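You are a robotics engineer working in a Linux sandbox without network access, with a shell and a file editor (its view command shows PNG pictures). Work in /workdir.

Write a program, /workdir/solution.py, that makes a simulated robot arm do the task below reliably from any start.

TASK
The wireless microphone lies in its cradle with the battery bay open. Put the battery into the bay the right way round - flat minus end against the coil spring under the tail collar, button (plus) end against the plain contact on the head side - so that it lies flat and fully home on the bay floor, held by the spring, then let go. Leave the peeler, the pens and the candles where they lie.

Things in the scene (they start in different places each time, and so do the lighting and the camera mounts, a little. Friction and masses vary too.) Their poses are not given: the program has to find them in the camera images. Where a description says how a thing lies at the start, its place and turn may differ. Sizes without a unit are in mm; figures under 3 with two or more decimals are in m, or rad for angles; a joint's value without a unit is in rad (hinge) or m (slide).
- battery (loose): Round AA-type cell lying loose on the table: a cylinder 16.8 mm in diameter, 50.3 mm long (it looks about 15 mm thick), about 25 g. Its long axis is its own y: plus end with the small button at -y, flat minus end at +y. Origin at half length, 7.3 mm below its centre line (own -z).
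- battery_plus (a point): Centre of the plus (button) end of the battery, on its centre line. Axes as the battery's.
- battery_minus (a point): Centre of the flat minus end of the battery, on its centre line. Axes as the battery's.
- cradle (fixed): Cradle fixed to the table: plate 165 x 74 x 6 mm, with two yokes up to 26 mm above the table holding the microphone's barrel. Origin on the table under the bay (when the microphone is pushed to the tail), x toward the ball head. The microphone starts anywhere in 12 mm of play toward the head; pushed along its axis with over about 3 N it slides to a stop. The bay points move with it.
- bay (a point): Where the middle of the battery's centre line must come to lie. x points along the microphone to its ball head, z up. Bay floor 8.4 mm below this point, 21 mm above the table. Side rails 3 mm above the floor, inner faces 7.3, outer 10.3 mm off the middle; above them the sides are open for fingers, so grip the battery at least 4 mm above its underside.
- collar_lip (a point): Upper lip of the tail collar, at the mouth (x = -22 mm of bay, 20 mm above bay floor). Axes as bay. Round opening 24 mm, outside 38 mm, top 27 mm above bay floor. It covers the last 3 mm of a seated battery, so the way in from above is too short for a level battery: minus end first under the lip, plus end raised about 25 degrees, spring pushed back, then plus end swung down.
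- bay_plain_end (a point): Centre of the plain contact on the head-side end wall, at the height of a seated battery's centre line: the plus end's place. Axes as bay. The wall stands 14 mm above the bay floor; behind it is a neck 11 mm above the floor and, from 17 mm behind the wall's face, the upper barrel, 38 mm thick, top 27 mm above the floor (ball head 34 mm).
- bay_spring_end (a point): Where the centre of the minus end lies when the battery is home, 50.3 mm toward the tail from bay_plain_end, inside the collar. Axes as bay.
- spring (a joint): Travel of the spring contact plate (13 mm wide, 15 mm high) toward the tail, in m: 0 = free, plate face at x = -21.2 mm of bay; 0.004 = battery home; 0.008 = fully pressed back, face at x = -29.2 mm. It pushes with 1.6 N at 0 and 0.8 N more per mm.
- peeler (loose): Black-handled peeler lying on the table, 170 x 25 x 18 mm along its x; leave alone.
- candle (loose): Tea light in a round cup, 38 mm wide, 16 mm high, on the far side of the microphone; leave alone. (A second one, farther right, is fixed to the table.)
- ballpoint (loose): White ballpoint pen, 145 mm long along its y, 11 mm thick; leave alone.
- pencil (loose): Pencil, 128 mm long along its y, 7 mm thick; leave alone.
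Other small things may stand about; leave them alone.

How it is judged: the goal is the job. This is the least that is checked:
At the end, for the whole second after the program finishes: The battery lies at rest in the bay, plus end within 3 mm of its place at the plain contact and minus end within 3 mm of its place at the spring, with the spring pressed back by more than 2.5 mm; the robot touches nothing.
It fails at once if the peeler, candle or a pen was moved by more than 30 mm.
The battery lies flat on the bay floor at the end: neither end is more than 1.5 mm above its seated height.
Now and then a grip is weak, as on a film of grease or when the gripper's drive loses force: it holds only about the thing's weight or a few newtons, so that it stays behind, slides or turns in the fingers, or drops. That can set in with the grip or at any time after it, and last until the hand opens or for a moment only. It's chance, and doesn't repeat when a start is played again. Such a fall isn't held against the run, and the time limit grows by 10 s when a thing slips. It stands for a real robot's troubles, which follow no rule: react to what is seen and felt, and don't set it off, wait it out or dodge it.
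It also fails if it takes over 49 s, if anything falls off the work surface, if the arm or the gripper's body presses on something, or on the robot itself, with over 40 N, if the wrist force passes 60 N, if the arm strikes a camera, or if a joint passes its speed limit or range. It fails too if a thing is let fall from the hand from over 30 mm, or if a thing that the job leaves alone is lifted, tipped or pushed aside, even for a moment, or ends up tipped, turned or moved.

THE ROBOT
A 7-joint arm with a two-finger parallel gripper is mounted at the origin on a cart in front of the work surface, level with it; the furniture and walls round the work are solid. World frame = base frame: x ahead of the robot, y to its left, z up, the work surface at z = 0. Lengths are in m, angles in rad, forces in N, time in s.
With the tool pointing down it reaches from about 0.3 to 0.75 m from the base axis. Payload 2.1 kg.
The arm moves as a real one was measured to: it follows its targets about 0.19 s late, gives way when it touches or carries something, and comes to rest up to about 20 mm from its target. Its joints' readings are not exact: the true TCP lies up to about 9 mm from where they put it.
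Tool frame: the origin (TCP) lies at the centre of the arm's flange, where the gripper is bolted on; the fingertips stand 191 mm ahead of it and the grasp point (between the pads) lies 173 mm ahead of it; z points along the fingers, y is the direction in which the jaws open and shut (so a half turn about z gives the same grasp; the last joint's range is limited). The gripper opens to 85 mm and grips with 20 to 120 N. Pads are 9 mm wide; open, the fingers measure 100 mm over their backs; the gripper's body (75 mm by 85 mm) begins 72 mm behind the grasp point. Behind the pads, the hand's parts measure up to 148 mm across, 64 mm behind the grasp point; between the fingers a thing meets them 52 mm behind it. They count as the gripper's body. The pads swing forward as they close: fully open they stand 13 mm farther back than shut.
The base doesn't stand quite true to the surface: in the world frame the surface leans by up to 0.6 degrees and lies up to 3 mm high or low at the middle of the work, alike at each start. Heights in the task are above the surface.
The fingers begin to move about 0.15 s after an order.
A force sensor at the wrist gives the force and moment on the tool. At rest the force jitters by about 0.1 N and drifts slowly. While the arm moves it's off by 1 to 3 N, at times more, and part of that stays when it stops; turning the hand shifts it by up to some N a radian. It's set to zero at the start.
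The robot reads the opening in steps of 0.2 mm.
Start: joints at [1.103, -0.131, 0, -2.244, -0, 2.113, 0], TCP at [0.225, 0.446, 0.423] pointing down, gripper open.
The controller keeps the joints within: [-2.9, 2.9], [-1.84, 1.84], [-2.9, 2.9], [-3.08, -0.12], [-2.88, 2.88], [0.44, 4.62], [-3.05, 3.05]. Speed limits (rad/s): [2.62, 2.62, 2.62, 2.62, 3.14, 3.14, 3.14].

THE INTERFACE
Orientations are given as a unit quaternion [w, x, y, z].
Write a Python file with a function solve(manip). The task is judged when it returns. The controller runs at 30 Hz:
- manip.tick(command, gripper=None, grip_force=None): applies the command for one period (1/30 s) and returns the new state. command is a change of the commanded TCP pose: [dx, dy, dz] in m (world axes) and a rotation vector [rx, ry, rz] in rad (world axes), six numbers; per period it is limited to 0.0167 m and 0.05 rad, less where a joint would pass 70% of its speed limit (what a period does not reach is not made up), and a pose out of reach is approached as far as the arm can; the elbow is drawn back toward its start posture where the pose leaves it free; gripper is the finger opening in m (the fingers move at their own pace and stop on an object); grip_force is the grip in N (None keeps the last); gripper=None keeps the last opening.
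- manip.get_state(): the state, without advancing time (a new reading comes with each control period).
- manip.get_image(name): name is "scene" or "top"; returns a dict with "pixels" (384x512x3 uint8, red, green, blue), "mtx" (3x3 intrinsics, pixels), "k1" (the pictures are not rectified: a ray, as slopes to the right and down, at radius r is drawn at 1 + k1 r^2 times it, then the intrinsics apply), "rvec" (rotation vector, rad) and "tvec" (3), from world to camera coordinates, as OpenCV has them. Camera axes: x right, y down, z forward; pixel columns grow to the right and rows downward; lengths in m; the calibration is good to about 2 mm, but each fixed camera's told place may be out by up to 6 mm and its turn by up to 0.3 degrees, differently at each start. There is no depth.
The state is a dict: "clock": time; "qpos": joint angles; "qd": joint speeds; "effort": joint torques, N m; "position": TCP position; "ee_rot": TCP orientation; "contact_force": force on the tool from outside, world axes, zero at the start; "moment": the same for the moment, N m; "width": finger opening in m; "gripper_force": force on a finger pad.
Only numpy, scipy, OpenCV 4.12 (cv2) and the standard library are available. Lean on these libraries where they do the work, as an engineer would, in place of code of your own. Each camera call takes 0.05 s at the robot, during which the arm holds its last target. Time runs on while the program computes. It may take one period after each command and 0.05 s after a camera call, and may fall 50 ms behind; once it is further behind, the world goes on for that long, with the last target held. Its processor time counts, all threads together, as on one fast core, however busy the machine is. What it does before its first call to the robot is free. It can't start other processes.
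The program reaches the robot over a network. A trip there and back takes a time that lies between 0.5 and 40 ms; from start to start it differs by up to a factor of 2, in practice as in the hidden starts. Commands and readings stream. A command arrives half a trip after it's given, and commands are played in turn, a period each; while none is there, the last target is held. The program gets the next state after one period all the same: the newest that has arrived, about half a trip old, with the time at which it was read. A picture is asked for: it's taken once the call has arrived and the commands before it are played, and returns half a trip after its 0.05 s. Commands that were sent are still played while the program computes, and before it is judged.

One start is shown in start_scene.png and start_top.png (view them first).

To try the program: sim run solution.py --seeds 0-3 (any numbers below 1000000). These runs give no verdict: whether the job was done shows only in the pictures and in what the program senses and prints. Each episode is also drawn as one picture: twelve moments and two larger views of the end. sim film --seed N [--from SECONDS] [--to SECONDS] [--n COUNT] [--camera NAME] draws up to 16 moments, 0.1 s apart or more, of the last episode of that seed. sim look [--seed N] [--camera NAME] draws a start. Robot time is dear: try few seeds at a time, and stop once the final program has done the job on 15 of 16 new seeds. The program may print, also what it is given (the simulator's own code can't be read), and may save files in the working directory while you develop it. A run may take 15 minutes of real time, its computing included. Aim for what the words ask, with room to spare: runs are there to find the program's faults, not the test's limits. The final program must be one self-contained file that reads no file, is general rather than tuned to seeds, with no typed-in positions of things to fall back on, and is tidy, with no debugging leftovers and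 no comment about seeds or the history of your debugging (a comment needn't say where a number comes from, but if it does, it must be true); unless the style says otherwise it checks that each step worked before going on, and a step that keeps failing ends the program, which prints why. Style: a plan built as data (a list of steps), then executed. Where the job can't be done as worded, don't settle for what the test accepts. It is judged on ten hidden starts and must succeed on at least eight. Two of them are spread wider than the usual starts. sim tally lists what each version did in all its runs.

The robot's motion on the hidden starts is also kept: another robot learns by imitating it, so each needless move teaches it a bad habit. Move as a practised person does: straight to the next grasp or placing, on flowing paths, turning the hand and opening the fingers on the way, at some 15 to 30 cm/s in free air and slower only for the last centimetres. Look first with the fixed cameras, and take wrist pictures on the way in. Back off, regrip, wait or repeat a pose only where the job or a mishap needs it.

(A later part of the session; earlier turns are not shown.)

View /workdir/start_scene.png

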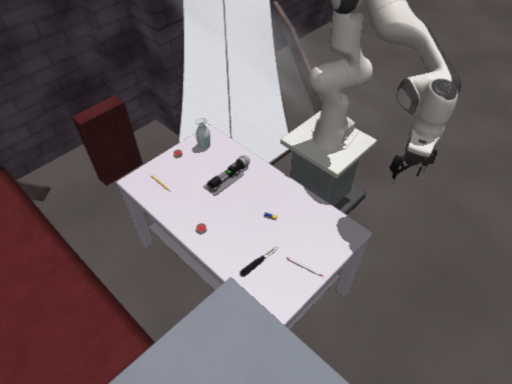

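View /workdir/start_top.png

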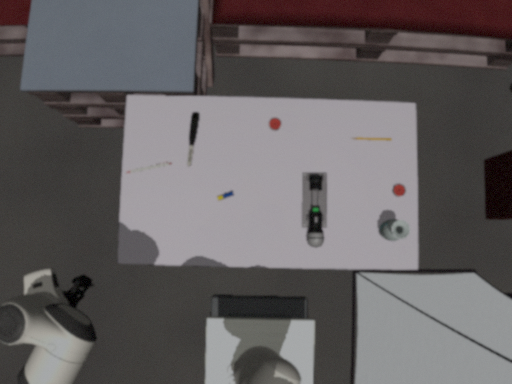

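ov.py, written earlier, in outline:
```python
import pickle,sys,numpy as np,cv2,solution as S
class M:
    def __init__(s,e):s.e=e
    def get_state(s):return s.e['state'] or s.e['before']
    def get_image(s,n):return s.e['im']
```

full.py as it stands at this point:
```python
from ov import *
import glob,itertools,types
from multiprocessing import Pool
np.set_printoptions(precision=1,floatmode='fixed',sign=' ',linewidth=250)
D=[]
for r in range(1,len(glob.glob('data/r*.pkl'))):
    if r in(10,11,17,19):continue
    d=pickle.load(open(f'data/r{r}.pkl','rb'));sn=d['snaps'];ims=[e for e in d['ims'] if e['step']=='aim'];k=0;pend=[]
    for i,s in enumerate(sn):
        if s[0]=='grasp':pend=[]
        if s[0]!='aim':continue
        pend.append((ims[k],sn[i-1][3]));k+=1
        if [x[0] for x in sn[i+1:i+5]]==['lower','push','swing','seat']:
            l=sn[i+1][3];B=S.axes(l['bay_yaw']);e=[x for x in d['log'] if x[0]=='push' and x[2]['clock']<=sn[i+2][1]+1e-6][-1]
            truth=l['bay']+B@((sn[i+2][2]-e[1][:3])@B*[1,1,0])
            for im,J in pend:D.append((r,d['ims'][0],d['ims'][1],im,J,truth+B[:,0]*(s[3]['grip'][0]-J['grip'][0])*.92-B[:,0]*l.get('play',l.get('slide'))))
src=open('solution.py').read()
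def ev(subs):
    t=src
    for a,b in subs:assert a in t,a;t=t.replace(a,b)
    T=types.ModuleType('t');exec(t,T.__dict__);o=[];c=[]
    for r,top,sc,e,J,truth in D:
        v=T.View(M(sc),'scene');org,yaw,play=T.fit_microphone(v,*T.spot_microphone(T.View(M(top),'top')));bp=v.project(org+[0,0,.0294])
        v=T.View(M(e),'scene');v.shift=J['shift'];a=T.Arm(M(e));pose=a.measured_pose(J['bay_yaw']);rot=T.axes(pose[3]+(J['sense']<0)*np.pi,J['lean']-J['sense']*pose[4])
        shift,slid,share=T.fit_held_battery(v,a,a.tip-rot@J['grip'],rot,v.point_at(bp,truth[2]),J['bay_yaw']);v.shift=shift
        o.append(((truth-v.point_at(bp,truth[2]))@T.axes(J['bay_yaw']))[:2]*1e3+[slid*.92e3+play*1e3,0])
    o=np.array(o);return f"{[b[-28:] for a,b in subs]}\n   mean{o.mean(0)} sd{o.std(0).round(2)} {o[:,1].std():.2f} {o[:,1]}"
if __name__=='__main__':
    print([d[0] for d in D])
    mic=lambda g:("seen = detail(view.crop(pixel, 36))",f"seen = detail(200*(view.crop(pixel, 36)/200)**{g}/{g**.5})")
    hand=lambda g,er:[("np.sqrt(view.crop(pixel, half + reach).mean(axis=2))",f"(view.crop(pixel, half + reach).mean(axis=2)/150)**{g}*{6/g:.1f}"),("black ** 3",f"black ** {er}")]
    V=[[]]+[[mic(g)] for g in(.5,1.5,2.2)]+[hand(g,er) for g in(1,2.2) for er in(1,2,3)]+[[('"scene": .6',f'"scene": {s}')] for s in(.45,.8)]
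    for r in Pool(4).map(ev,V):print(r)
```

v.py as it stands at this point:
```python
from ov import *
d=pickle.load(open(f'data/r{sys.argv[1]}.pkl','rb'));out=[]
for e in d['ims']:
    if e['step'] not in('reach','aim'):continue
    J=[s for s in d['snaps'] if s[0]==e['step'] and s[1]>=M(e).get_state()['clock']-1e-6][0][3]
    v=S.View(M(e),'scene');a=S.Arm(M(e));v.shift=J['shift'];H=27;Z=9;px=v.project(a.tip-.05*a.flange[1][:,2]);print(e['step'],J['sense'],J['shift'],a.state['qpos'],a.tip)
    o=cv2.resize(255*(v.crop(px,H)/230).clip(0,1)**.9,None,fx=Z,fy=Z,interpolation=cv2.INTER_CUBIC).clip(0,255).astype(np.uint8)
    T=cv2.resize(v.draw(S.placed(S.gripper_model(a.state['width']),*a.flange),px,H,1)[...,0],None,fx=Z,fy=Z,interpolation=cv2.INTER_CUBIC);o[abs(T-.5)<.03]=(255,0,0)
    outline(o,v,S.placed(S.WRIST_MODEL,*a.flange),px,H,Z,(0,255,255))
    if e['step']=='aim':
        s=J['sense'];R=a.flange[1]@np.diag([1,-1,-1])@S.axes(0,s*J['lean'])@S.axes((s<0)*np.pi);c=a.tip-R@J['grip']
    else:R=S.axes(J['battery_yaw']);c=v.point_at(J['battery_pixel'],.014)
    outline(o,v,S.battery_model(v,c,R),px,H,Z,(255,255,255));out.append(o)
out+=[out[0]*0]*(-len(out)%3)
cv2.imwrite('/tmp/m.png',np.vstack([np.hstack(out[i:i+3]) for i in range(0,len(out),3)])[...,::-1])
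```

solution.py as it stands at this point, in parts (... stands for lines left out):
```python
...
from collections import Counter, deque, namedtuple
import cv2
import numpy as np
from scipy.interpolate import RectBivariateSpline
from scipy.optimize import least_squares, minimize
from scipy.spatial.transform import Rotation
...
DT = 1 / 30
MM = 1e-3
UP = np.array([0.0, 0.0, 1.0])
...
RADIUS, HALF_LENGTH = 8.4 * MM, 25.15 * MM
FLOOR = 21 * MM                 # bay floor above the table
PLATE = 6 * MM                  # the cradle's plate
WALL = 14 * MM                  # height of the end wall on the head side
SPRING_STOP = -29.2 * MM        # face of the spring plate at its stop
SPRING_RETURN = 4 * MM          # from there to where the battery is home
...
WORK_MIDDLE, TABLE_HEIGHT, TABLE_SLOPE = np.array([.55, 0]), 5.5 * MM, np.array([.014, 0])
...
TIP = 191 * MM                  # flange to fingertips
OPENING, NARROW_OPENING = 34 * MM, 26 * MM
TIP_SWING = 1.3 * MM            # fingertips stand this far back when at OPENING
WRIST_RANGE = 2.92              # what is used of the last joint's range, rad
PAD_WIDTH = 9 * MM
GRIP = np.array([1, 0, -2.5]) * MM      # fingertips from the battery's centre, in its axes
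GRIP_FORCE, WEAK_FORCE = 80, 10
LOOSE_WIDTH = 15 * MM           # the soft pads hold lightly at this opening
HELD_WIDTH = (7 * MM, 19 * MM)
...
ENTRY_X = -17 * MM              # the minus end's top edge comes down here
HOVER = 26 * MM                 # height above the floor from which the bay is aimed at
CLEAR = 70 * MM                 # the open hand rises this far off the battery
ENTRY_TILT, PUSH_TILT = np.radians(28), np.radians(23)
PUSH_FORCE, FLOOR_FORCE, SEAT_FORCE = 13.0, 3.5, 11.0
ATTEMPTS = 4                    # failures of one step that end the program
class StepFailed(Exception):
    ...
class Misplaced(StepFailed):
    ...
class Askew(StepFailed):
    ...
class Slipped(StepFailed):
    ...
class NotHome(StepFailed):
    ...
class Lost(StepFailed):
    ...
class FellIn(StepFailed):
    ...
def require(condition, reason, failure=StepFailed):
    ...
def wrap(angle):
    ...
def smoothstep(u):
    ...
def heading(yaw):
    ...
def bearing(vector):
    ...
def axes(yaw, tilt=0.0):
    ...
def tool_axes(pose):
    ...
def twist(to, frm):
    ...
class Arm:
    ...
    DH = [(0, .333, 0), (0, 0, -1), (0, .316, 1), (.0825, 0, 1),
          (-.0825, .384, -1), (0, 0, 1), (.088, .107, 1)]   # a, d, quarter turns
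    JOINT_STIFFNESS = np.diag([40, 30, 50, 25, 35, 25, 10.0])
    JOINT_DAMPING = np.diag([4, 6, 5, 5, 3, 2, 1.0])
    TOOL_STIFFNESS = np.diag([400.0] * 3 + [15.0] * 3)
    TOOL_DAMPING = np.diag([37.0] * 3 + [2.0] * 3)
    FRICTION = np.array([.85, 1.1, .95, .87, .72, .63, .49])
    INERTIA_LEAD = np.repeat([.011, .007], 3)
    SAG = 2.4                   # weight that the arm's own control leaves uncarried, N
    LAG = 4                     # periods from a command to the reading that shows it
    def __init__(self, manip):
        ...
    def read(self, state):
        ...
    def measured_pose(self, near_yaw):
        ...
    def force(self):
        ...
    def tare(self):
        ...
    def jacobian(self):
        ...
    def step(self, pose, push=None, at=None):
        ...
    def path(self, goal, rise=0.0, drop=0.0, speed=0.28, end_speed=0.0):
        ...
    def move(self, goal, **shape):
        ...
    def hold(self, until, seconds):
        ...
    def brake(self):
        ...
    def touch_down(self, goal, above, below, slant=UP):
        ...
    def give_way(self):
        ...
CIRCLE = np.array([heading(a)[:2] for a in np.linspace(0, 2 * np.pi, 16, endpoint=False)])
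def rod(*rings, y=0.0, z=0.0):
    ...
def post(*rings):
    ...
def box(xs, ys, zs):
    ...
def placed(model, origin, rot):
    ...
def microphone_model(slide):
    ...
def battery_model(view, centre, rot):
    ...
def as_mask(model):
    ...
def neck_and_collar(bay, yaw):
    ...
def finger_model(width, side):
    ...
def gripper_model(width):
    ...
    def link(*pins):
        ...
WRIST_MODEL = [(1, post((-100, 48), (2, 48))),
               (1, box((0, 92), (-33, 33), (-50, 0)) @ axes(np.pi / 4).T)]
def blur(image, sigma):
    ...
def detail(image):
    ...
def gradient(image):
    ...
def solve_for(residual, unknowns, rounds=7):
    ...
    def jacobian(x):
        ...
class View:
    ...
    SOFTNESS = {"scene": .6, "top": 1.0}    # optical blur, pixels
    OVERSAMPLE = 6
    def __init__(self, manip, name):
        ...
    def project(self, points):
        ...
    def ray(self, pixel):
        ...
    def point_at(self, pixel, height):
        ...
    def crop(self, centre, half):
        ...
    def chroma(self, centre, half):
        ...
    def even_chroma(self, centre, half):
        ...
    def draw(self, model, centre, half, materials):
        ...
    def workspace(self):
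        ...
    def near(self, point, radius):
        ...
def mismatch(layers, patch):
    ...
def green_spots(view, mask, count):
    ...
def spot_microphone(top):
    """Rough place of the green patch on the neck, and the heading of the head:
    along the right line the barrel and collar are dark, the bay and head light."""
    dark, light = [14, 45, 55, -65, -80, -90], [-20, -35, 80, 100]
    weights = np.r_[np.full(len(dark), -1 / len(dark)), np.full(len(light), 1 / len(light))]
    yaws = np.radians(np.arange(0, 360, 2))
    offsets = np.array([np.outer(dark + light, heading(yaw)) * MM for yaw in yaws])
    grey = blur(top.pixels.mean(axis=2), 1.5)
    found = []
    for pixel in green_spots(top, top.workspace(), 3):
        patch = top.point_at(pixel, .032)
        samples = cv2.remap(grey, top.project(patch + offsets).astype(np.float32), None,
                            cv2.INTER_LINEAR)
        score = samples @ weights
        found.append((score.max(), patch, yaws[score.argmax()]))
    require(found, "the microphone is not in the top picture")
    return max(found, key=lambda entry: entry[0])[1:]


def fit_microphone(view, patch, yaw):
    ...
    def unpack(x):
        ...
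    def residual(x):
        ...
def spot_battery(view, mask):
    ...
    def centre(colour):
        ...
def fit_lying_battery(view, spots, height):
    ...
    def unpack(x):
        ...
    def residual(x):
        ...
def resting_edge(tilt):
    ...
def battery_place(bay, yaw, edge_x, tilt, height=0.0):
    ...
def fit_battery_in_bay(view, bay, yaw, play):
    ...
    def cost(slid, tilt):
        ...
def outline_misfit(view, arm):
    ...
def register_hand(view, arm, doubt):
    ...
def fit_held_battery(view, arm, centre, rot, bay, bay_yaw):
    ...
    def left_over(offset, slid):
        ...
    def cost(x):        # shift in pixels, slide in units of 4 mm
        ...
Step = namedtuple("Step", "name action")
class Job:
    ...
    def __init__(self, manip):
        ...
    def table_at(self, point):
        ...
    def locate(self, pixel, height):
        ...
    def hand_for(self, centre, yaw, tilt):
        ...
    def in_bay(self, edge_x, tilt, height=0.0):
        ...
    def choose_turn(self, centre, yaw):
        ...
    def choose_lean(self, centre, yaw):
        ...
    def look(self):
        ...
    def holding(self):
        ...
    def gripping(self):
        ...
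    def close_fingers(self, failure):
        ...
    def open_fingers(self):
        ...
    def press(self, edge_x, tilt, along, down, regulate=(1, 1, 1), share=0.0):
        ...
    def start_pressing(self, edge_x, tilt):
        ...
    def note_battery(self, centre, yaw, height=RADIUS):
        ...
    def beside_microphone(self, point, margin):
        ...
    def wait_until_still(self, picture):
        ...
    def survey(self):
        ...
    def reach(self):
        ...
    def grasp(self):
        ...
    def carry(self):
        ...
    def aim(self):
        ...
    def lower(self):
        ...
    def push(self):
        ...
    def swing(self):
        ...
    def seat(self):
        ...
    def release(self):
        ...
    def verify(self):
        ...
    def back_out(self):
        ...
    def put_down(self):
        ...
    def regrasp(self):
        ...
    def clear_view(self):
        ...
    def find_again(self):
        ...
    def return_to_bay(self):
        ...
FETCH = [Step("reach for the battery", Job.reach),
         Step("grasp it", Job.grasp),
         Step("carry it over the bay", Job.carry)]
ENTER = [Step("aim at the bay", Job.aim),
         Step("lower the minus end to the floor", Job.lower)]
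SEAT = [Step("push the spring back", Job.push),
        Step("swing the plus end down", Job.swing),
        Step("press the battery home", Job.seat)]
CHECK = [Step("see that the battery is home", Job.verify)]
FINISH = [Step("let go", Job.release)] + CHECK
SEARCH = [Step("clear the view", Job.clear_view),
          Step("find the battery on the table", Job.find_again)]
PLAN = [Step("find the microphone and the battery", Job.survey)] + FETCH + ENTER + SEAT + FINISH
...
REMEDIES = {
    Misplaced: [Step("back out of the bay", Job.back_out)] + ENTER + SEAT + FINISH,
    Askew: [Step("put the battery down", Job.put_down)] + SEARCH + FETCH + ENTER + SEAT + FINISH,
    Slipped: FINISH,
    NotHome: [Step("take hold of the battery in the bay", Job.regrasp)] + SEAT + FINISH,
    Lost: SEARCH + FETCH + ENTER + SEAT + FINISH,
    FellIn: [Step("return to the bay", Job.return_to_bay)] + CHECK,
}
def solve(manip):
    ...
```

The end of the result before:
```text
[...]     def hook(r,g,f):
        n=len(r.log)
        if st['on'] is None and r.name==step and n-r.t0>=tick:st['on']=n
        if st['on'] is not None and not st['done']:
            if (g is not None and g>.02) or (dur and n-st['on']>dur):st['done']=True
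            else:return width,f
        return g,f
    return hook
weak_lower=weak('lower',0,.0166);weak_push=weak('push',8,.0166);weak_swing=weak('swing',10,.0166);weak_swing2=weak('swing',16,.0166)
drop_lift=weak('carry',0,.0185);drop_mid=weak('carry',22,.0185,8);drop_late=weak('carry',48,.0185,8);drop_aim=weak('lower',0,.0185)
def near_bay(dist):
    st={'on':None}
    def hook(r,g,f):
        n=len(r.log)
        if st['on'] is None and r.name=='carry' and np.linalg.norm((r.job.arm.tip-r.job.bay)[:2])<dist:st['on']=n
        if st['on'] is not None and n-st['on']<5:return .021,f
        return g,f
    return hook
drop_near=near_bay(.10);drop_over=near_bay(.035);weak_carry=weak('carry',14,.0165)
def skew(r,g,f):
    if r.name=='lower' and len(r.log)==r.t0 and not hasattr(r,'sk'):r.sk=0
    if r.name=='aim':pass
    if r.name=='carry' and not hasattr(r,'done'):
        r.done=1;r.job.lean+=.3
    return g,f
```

```bash
cd /workdir && cat > full2.py <<'E'
exec(open('full.py').read().split("if __name__")[0])
if __name__=='__main__':
    print([d[0] for d in D])
    sf=lambda s:('"scene": .6',f'"scene": {s}')
    V=[[]]+[[sf(s)] for s in(.7,.8,.9,1.0)]+[[sf(s),('rounds=7','rounds=15')] for s in(.6,.8)]
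    for r in Pool(4).map(ev,V):print(r)
E
OMP_NUM_THREADS=1 python3 full2.py
cat > mf.py <<'E'
from ov import *
import glob
for r in range(1,len(glob.glob('data/r*.pkl'))):
    d=pickle.load(open(f'data/r{r}.pkl','rb'));o=f'r{r:2d}'
    top=S.View(M(d['ims'][0]),'top');p,y=S.spot_microphone(top);ot,yt,pt=S.fit_microphone(top,p,y)
    o+=f' rough {np.degrees(S.wrap(y-yt)):5.1f} play_top {pt*1e3:4.1f} |'
    for s in(.6,.8,1.):
        v=S.View(M(d['ims'][1]),'scene');v.softness=s
        org,yaw,play=S.fit_microphone(v,p,y)
        if s==.6:o0=org
        o+=f' dyaw {np.degrees(S.wrap(yaw-yt)):5.1f} play {play*1e3:4.1f} d{((org-o0)@S.axes(yt))[:2]*1e3} |'
    print(o)
E
python3 mf.py
```

```text
[1, 2, 3, 4, 5, 6, 7, 8, 9, 12, 13, 14, 16, 18, 20, 21, 22, 23, 24, 25, 25]
[]
   mean[-2.9 -0.2] sd[ 1.2  2.0] 1.96 [-0.4 -1.1 -0.9 -1.0  0.9 -1.4 -1.0  1.2 -0.6 -0.8 -3.5 -1.7 -0.9  0.0 -0.9 -1.4  0.4  0.2 -1.1  6.5  3.2]
['"scene": 0.7']
   mean[-3.0 -0.5] sd[ 1.2  1.6] 1.60 [-0.3 -1.1 -1.2 -1.5  1.0 -1.8 -0.9  1.1 -0.6 -1.0 -3.5 -1.9 -0.7 -0.2 -0.9 -1.5  0.5  0.2 -1.4  4.7  1.2]
['"scene": 0.8']
   mean[-3.0 -0.7] sd[ 1.2  1.2] 1.25 [-0.4 -1.1 -1.2 -1.7  0.9 -1.7 -0.9  1.5 -0.5 -0.7 -3.7 -2.1 -1.1  0.1 -1.1 -1.4  0.2 -0.1 -1.1  2.3 -0.8]
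['"scene": 0.9']
   mean[-3.1 -0.6] sd[ 1.3  1.3] 1.31 [-0.2 -1.1 -1.0 -1.6  1.0 -1.5 -0.8  1.5 -0.5 -0.9 -3.8 -2.1 -1.1 -0.0 -1.1 -1.5  0.4  0.4 -0.9  2.7 -0.6]
['"scene": 1.0']
   mean[-3.0 -0.8] sd[ 1.4  1.2] 1.20 [-1.1 -1.0 -1.2 -2.0  1.0 -1.4 -0.7  1.0 -0.9 -0.9 -3.9 -2.2 -1.1  0.1 -1.3 -1.6  0.1  0.0 -0.9  1.7 -1.5]
['"scene": 0.6', 'rounds=15']
   mean[-3.0 -0.6] sd[ 1.2  1.2] 1.21 [-0.4 -1.1 -0.9 -1.7  0.9 -1.4 -1.1  1.2 -0.5 -0.8 -3.5 -1.7 -0.9 -0.0 -1.0 -1.4  0.3  0.3 -1.1  2.5 -1.2]
['"scene": 0.8', 'rounds=15']
   mean[-3.0 -0.7] sd[ 1.2  1.2] 1.20 [-0.4 -1.1 -1.2 -1.7  0.9 -1.7 -0.9  1.5 -0.5 -0.7 -3.4 -2.1 -0.9  0.0 -1.1 -1.5  0.2 -0.0 -1.1  2.1 -1.0]
r 1 rough  -3.7 play_top  4.5 | dyaw  -0.5 play  5.3 d[0. 0.] | dyaw  -0.4 play  4.3 d[-0.34 -0.23] | dyaw  -0.7 play  4.6 d[-0.21 -0.19] |
r 2 rough  -3.2 play_top  1.3 | dyaw  -0.0 play  1.2 d[0. 0.] | dyaw  -0.0 play  1.2 d[ 0.03 -0.13] | dyaw  -0.1 play  0.8 d[-0.6  -0.05] |
r 3 rough   0.5 play_top  6.6 | dyaw   0.1 play  7.4 d[0. 0.] | dyaw  -0.0 play  7.1 d[-0.12 -0.14] | dyaw  -0.1 play  7.0 d[-0.4  -0.17] |
r 4 rough  -6.0 play_top  6.0 | dyaw   0.0 play  7.1 d[0. 0.] | dyaw  -0.2 play  7.5 d[0.09 0.17] | dyaw  -0.2 play  7.0 d[-0.17  0.19] |
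r 5 rough   5.2 play_top  3.8 | dyaw  -0.1 play  2.0 d[0. 0.] | dyaw  -0.1 play  2.4 d[-0.08 -0.08] | dyaw  -0.1 play  3.2 d[ 0.46 -0.12] |
r 6 rough   4.7 play_top  3.7 | dyaw  -0.6 play  3.2 d[0. 0.] | dyaw  -0.6 play  2.9 d[-0.19 -0.09] | dyaw  -0.5 play  2.5 d[-0.32 -0.31] |
r 7 rough   1.2 play_top 11.1 | dyaw   0.1 play 10.7 d[0. 0.] | dyaw  -0.3 play 11.3 d[0.33 0.2 ] | dyaw  -0.3 play 11.1 d[-0.09 -0.06] |
r 8 rough   4.0 play_top  0.0 | dyaw   0.2 play  0.9 d[0. 0.] | dyaw   0.3 play  0.6 d[-0.16 -0.11] | dyaw   0.1 play  0.0 d[-0.41 -0.14] |
r 9 rough   2.6 play_top  9.9 | dyaw  -0.1 play 10.9 d[0. 0.] | dyaw  -0.1 play 11.0 d[-0.22 -0.06] | dyaw  -0.1 play 10.3 d[-0.26 -0.06] |
r10 rough   2.6 play_top  9.9 | dyaw  -0.1 play 10.9 d[0. 0.] | dyaw  -0.1 play 11.0 d[-0.22 -0.06] | dyaw  -0.1 play 10.3 d[-0.26 -0.06] |
r11 rough   4.7 play_top  3.7 | dyaw  -0.6 play  3.2 d[0. 0.] | dyaw  -0.6 play  2.9 d[-0.19 -0.09] | dyaw  -0.5 play  2.5 d[-0.32 -0.31] |
r12 rough   4.7 play_top  7.5 | dyaw  -0.5 play  6.8 d[0. 0.] | dyaw  -0.4 play  6.9 d[-0.   -0.17] | dyaw  -0.6 play  6.4 d[-0.04 -0.2 ] |
r13 rough   7.1 play_top  1.5 | dyaw  -0.2 play  3.9 d[0. 0.] | dyaw  -0.4 play  3.6 d[-0.3  -0.05] | dyaw  -0.5 play  2.6 d[-0.49  0.01] |
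r14 rough  -6.5 play_top  0.2 | dyaw   1.4 play  2.5 d[0. 0.] | dyaw   1.4 play  2.6 d[-0.01 -0.04] | dyaw   1.1 play  2.6 d[0.13 0.12] |
r15 rough   4.4 play_top  3.5 | dyaw   0.0 play  4.0 d[0. 0.] | dyaw  -0.0 play  4.1 d[ 0.06 -0.21] | dyaw  -0.2 play  3.6 d[-0.12 -0.29] |
r16 rough   3.1 play_top  0.3 | dyaw   0.1 play  1.1 d[0. 0.] | dyaw  -0.2 play  0.4 d[-0.34 -0.18] | dyaw  -0.2 play  0.7 d[-0.25 -0.38] |
r17 rough   3.6 play_top  6.6 | dyaw  -0.0 play  7.6 d[0. 0.] | dyaw   0.1 play  7.5 d[-0.16 -0.25] | dyaw   0.0 play  6.1 d[-0.96 -0.36] |
r18 rough   5.3 play_top  5.9 | dyaw  -0.3 play  7.6 d[0. 0.] | dyaw  -0.4 play  7.0 d[-0.05  0.  ] | dyaw  -0.4 play  7.1 d[ 0.03 -0.16] |
r19 rough   2.8 play_top  7.7 | dyaw  -0.3 play  5.4 d[0. 0.] | dyaw  -0.4 play  6.8 d[ 0.31 -0.13] | dyaw  -0.5 play  5.8 d[ 0.38 -0.13] |
r20 rough   2.4 play_top  7.3 | dyaw  -0.0 play  6.1 d[0. 0.] | dyaw   0.1 play  6.6 d[-0.03 -0.02] | dyaw   0.1 play  6.3 d[-0.   -0.06] |
r21 rough  -5.5 play_top  6.5 | dyaw   0.5 play  9.4 d[0. 0.] | dyaw   0.3 play  9.0 d[-0.13  0.17] | dyaw   0.4 play  8.9 d[-0.22  0.25] |
r22 rough   7.1 play_top  4.2 | dyaw  -1.6 play  6.7 d[0. 0.] | dyaw  -1.8 play  5.8 d[-0.38 -0.1 ] | dyaw  -1.8 play  6.6 d[-0.62 -0.3 ] |
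r23 rough   3.4 play_top  5.2 | dyaw   0.1 play  5.8 d[0. 0.] | dyaw  -0.1 play  5.5 d[-0.5  -0.32] | dyaw  -0.2 play  5.1 d[-1.07 -0.4 ] |
r24 rough  -0.2 play_top  4.9 | dyaw  -0.3 play  6.0 d[0. 0.] | dyaw  -0.7 play  5.4 d[-0.25  0.08] | dyaw  -0.6 play  5.8 d[-0.16 -0.45] |
r25 rough   5.6 play_top  0.0 | dyaw  -4.8 play  0.0 d[0. 0.] | dyaw  -8.6 play  0.0 d[0.86 3.96] | dyaw  -9.7 play  0.2 d[1.07 4.43] |
```

```bash
cd /workdir && cat > mf2.py <<'E'
from ov import *
from solution import *
import glob,time
D=[]
S.solve_for.__defaults__=(30,)
for r in range(1,len(glob.glob('data/r*.pkl'))):
    d=pickle.load(open(f'data/r{r}.pkl','rb'))
    top=View(M(d['ims'][0]),'top');p,y=spot_microphone(top);v=View(M(d['ims'][1]),'scene');v.softness=.8
    t=time.process_time();org,yaw,play=fit_microphone(v,p,y);t=time.process_time()-t
    D.append((top,p,yaw,t))
print(np.array([d[3] for d in D]))
def rough(top,patch,dark,light,across,soft):
    pts=np.array([[x,y,0] for x in dark+light for y in across])*MM
    w=np.repeat(np.r_[np.full(len(dark),-1/len(dark)),np.full(len(light),1/len(light))],len(across))
    yaws=np.radians(np.arange(0,360,2));off=np.array([pts@axes(y).T for y in yaws])
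    grey=blur(top.pixels.mean(axis=2),1.5)
    s=cv2.remap(grey,top.project(patch+off).astype(np.float32),None,cv2.INTER_LINEAR)@w
    if soft:
        k=(s-soft*s.max()).clip(0);return np.angle(k@np.exp(1j*yaws))
    return yaws[s.argmax()]
np.set_printoptions(precision=0,floatmode='fixed',sign=' ')
for dark,light in(([14,45,55,-65,-80,-90],[-20,-35,80,100]),):
  for across in([0],[-8,0,8],[-12,0,12],[-14,-7,7,14]):
    for soft in(0,.6,.8):
        e=np.degrees([wrap(rough(t,p,dark,light,across,soft)-y) for t,p,y,_ in D]);print(across,soft,'%.1f'%np.sqrt((e**2).mean()),e)
t,p,y,_=D[-1];px=t.project(p);o=cv2.resize(t.crop(px,70),None,fx=5,fy=5,interpolation=cv2.INTER_CUBIC).clip(0,255).astype(np.uint8)
d=pickle.load(open(f'data/r25.pkl','rb'));v=View(M(d['ims'][1]),'scene');v.softness=.8;org,yaw,play=fit_microphone(v,*spot_microphone(t));px=v.project(p)
o2=cv2.resize(v.crop(px,35),(705,705),interpolation=cv2.INTER_CUBIC).clip(0,255).astype(np.uint8);outline(o2,v,placed(microphone_model(play*1e3),org,axes(yaw)),px,35,705/71,(255,0,0))
cv2.imwrite('/tmp/m.png',np.hstack([o,o2])[...,::-1])
E
OMP_NUM_THREADS=1 python3 mf2.py
```

View /tmp/m.png

```text
[0.18 0.21 0.25 0.25 0.32 0.31 0.31 0.18 0.33 0.31 0.32 0.22 0.39 0.27 0.28 0.24 0.33 0.27 0.18 0.19 0.24 0.29 0.25 0.19 0.26]
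[0] 0 5.5 [-3. -3.  1. -6.  5.  5.  2.  4.  3.  3.  5.  5.  7. -8.  4.  3.  4.  6.  3.  2. -6.  9.  4.  0. 15.]
[0] 0.6 3.7 [ 1.  2. -1. -4.  3.  2.  3.  2.  0.  0.  2.  1.  5. -6.  2.  3. -0.  3.  2.  3. -4.  9.  1.  2. 10.]
[0] 0.8 3.8 [ 0.  2. -1. -5.  3.  2.  2.  2.  1.  1.  2.  1.  5. -6.  2.  2.  0.  3.  2.  3. -5.  8.  1.  2. 11.]
[-8, 0, 8] 0 3.6 [-1.  1.  1. -4.  3.  1.  2. -0.  1.  1.  1.  1.  3. -4.  2.  1.  2.  2.  1.  2. -4.  7. -0.  0. 13.]
[-8, 0, 8] 0.6 3.4 [ 1.  1. -0. -4.  3.  2.  2.  2.  0.  0.  2.  1.  5. -6.  2.  2.  0.  3.  2.  3. -4.  8.  1.  1.  8.]
[-8, 0, 8] 0.8 3.4 [-0.  1. -0. -4.  3.  1.  2.  1.  0.  0.  1.  1.  4. -6.  2.  2.  1.  3.  2.  3. -4.  8.  1.  1.  9.]
[-12, 0, 12] 0 2.7 [ 1.  1. -1. -4.  1.  1.  2.  2.  1.  1.  1.  1.  3. -4.  0.  1. -0.  2.  1.  2. -4.  9. -0.  0.  5.]
[-12, 0, 12] 0.6 3.3 [ 1.  1. -0. -4.  3.  1.  2.  2.  0.  0.  1.  1.  4. -6.  2.  2.  1.  3.  2.  3. -5.  8.  1.  1.  8.]
[-12, 0, 12] 0.8 3.3 [ 0.  1. -1. -5.  4.  1.  2.  2.  0.  0.  1.  1.  4. -6.  2.  2.  1.  3.  2.  4. -5.  8.  1.  1.  8.]
[-14, -7, 7, 14] 0 2.5 [ 1.  1. -1. -2.  1.  1.  2.  2.  1.  1.  1.  1.  3. -4.  0.  1. -0.  2.  1.  2. -2.  7. -0.  0.  7.]
[-14, -7, 7, 14] 0.6 3.2 [ 1.  1. -0. -4.  3.  1.  2.  2.  0.  0.  1.  1.  4. -6.  2.  2.  1.  3.  2.  3. -5.  7.  1.  1.  7.]
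[-14, -7, 7, 14] 0.8 3.3 [ 0.  1. -0. -5.  4.  1.  2.  1.  0.  0.  1.  1.  4. -6.  2.  2.  1.  3.  2.  4. -5.  8.  1.  1.  7.]
```

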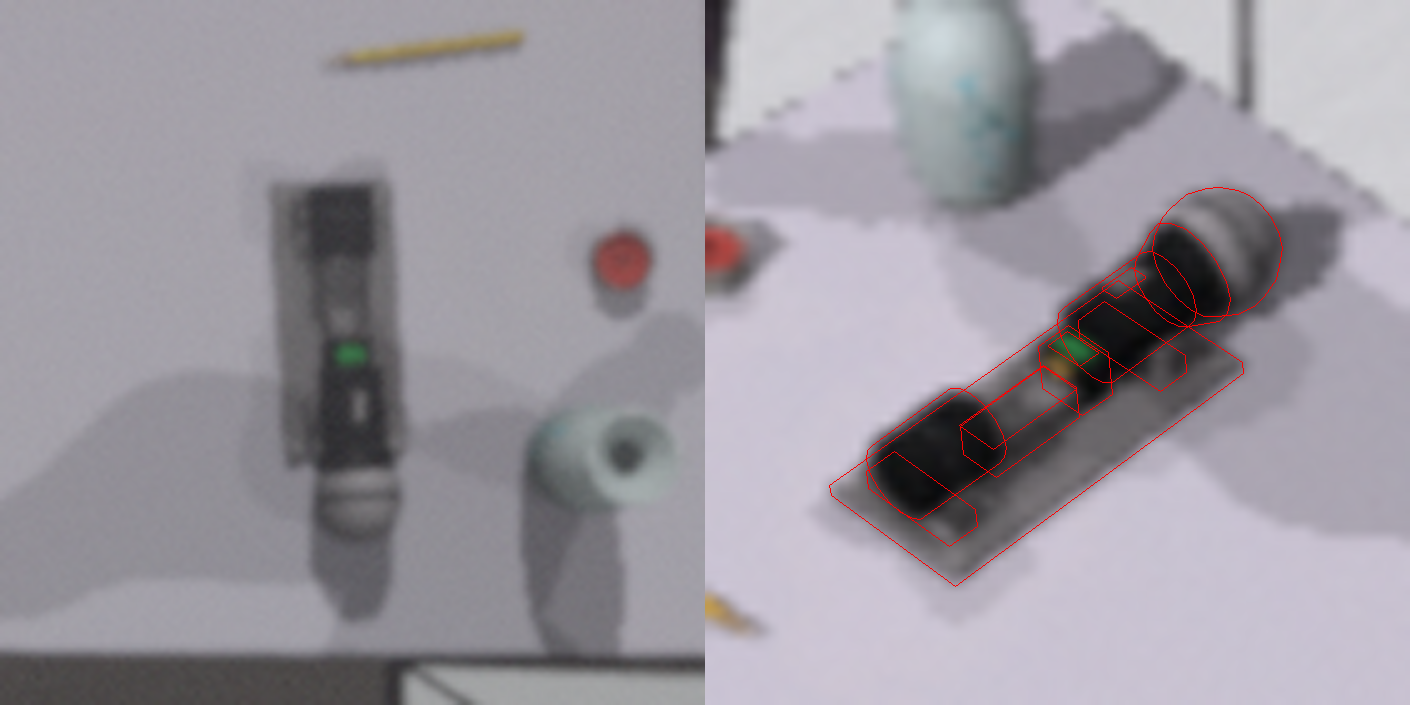

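```bash
cd /workdir && python3 - <<'E'
s=open('solution.py').read()
a='''    weights = np.r_[np.full(len(dark), -1 / len(dark)), np.full(len(light), 1 / len(light))]
    yaws = np.radians(np.arange(0, 360, 2))
    offsets = np.array([np.outer(dark + light, heading(yaw)) * MM for yaw in yaws])
'''
b='''    across = [-14, -7, 7, 14]
    weights = np.repeat([-1 / len(dark)] * len(dark) + [1 / len(light)] * len(light), len(across))
    yaws = np.radians(np.arange(0, 360, 2))
    offsets = np.array([box(dark + light, across, [0]) * MM @ axes(yaw).T for yaw in yaws])
'''
assert a in s;s=s.replace(a,b).replace('rounds=7','rounds=14')
open('solution.py','w').write(s)
E
cat > full2.py <<'E'
exec(open('full.py').read().split("if __name__")[0])
print(ev([]))
E
OMP_NUM_THREADS=1 python3 full2.py; python3 mf.py | cut -c1-75; awk 'length>100' solution.py
python3 - <<'E'
import pickle,glob,numpy as np,solution as S
for f in sorted(glob.glob('data/g[0-9]*.pkl')):
    d=pickle.load(open(f,'rb'))
    if f.endswith('g0.pkl'):print(type(d), d.keys() if isinstance(d,dict) else len(d))
E
```

```text
[]
   mean[-3.0 -0.6] sd[ 1.1  1.2] 1.21 [-0.4 -1.4 -1.2 -1.4  1.0 -1.3 -1.1  1.1 -0.5 -0.9 -3.4 -1.7 -1.3 -0.0 -1.0 -1.6  0.4  0.5 -1.1  2.5 -0.7]
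r 1 rough   0.3 play_top  4.9 | dyaw  -0.3 play  5.7 d[0. 0.] | dyaw  -0.4 
r 2 rough   0.9 play_top  1.2 | dyaw  -0.4 play  1.3 d[0. 0.] | dyaw  -0.2 
r 3 rough  -1.5 play_top  6.6 | dyaw   0.2 play  7.8 d[0. 0.] | dyaw  -0.1 
r 4 rough  -2.1 play_top  6.0 | dyaw  -0.3 play  6.7 d[0. 0.] | dyaw  -0.1 
r 5 rough   1.1 play_top  3.8 | dyaw  -0.1 play  2.3 d[0. 0.] | dyaw  -0.1 
r 6 rough   0.7 play_top  3.9 | dyaw  -0.7 play  2.5 d[0. 0.] | dyaw  -0.7 
r 7 rough   1.2 play_top 11.1 | dyaw   0.1 play 10.8 d[0. 0.] | dyaw  -0.3 
r 8 rough   2.0 play_top  0.0 | dyaw   0.2 play  0.5 d[0. 0.] | dyaw  -0.0 
r 9 rough   0.7 play_top 10.1 | dyaw  -0.1 play 10.7 d[0. 0.] | dyaw  -0.0 
r10 rough   0.7 play_top 10.1 | dyaw  -0.1 play 10.7 d[0. 0.] | dyaw  -0.0 
r11 rough   0.7 play_top  3.9 | dyaw  -0.7 play  2.5 d[0. 0.] | dyaw  -0.7 
r12 rough   0.7 play_top  7.3 | dyaw  -0.6 play  7.2 d[0. 0.] | dyaw  -0.6 
r13 rough   3.1 play_top  1.8 | dyaw  -0.4 play  3.6 d[0. 0.] | dyaw  -0.2 
r14 rough  -3.9 play_top  1.7 | dyaw  -0.1 play  2.5 d[0. 0.] | dyaw  -0.1 
r15 rough   0.4 play_top  3.6 | dyaw   0.1 play  4.4 d[0. 0.] | dyaw   0.1 
r16 rough   1.1 play_top  0.5 | dyaw  -0.1 play  1.0 d[0. 0.] | dyaw  -0.2 
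r17 rough  -0.4 play_top  6.5 | dyaw  -0.0 play  7.1 d[0. 0.] | dyaw   0.2 
r18 rough   1.4 play_top  6.5 | dyaw  -0.3 play  7.3 d[0. 0.] | dyaw  -0.3 
r19 rough   0.7 play_top  7.7 | dyaw  -0.3 play  6.3 d[0. 0.] | dyaw  -0.4 
r20 rough   2.4 play_top  7.3 | dyaw  -0.0 play  6.1 d[0. 0.] | dyaw   0.1 
r21 rough  -1.6 play_top  6.5 | dyaw   0.3 play  9.0 d[0. 0.] | dyaw   0.0 
r22 rough   5.6 play_top  3.9 | dyaw  -0.9 play  6.6 d[0. 0.] | dyaw  -0.8 
r23 rough  -0.6 play_top  5.2 | dyaw   0.3 play  5.7 d[0. 0.] | dyaw   0.0 
r24 rough  -0.2 play_top  4.9 | dyaw  -0.3 play  6.0 d[0. 0.] | dyaw  -0.7 
r25 rough   6.3 play_top  0.0 | dyaw  -0.6 play  0.0 d[0. 0.] | dyaw  -0.8 
<class 'dict'> dict_keys(['state', 'scene', 'top'])
```

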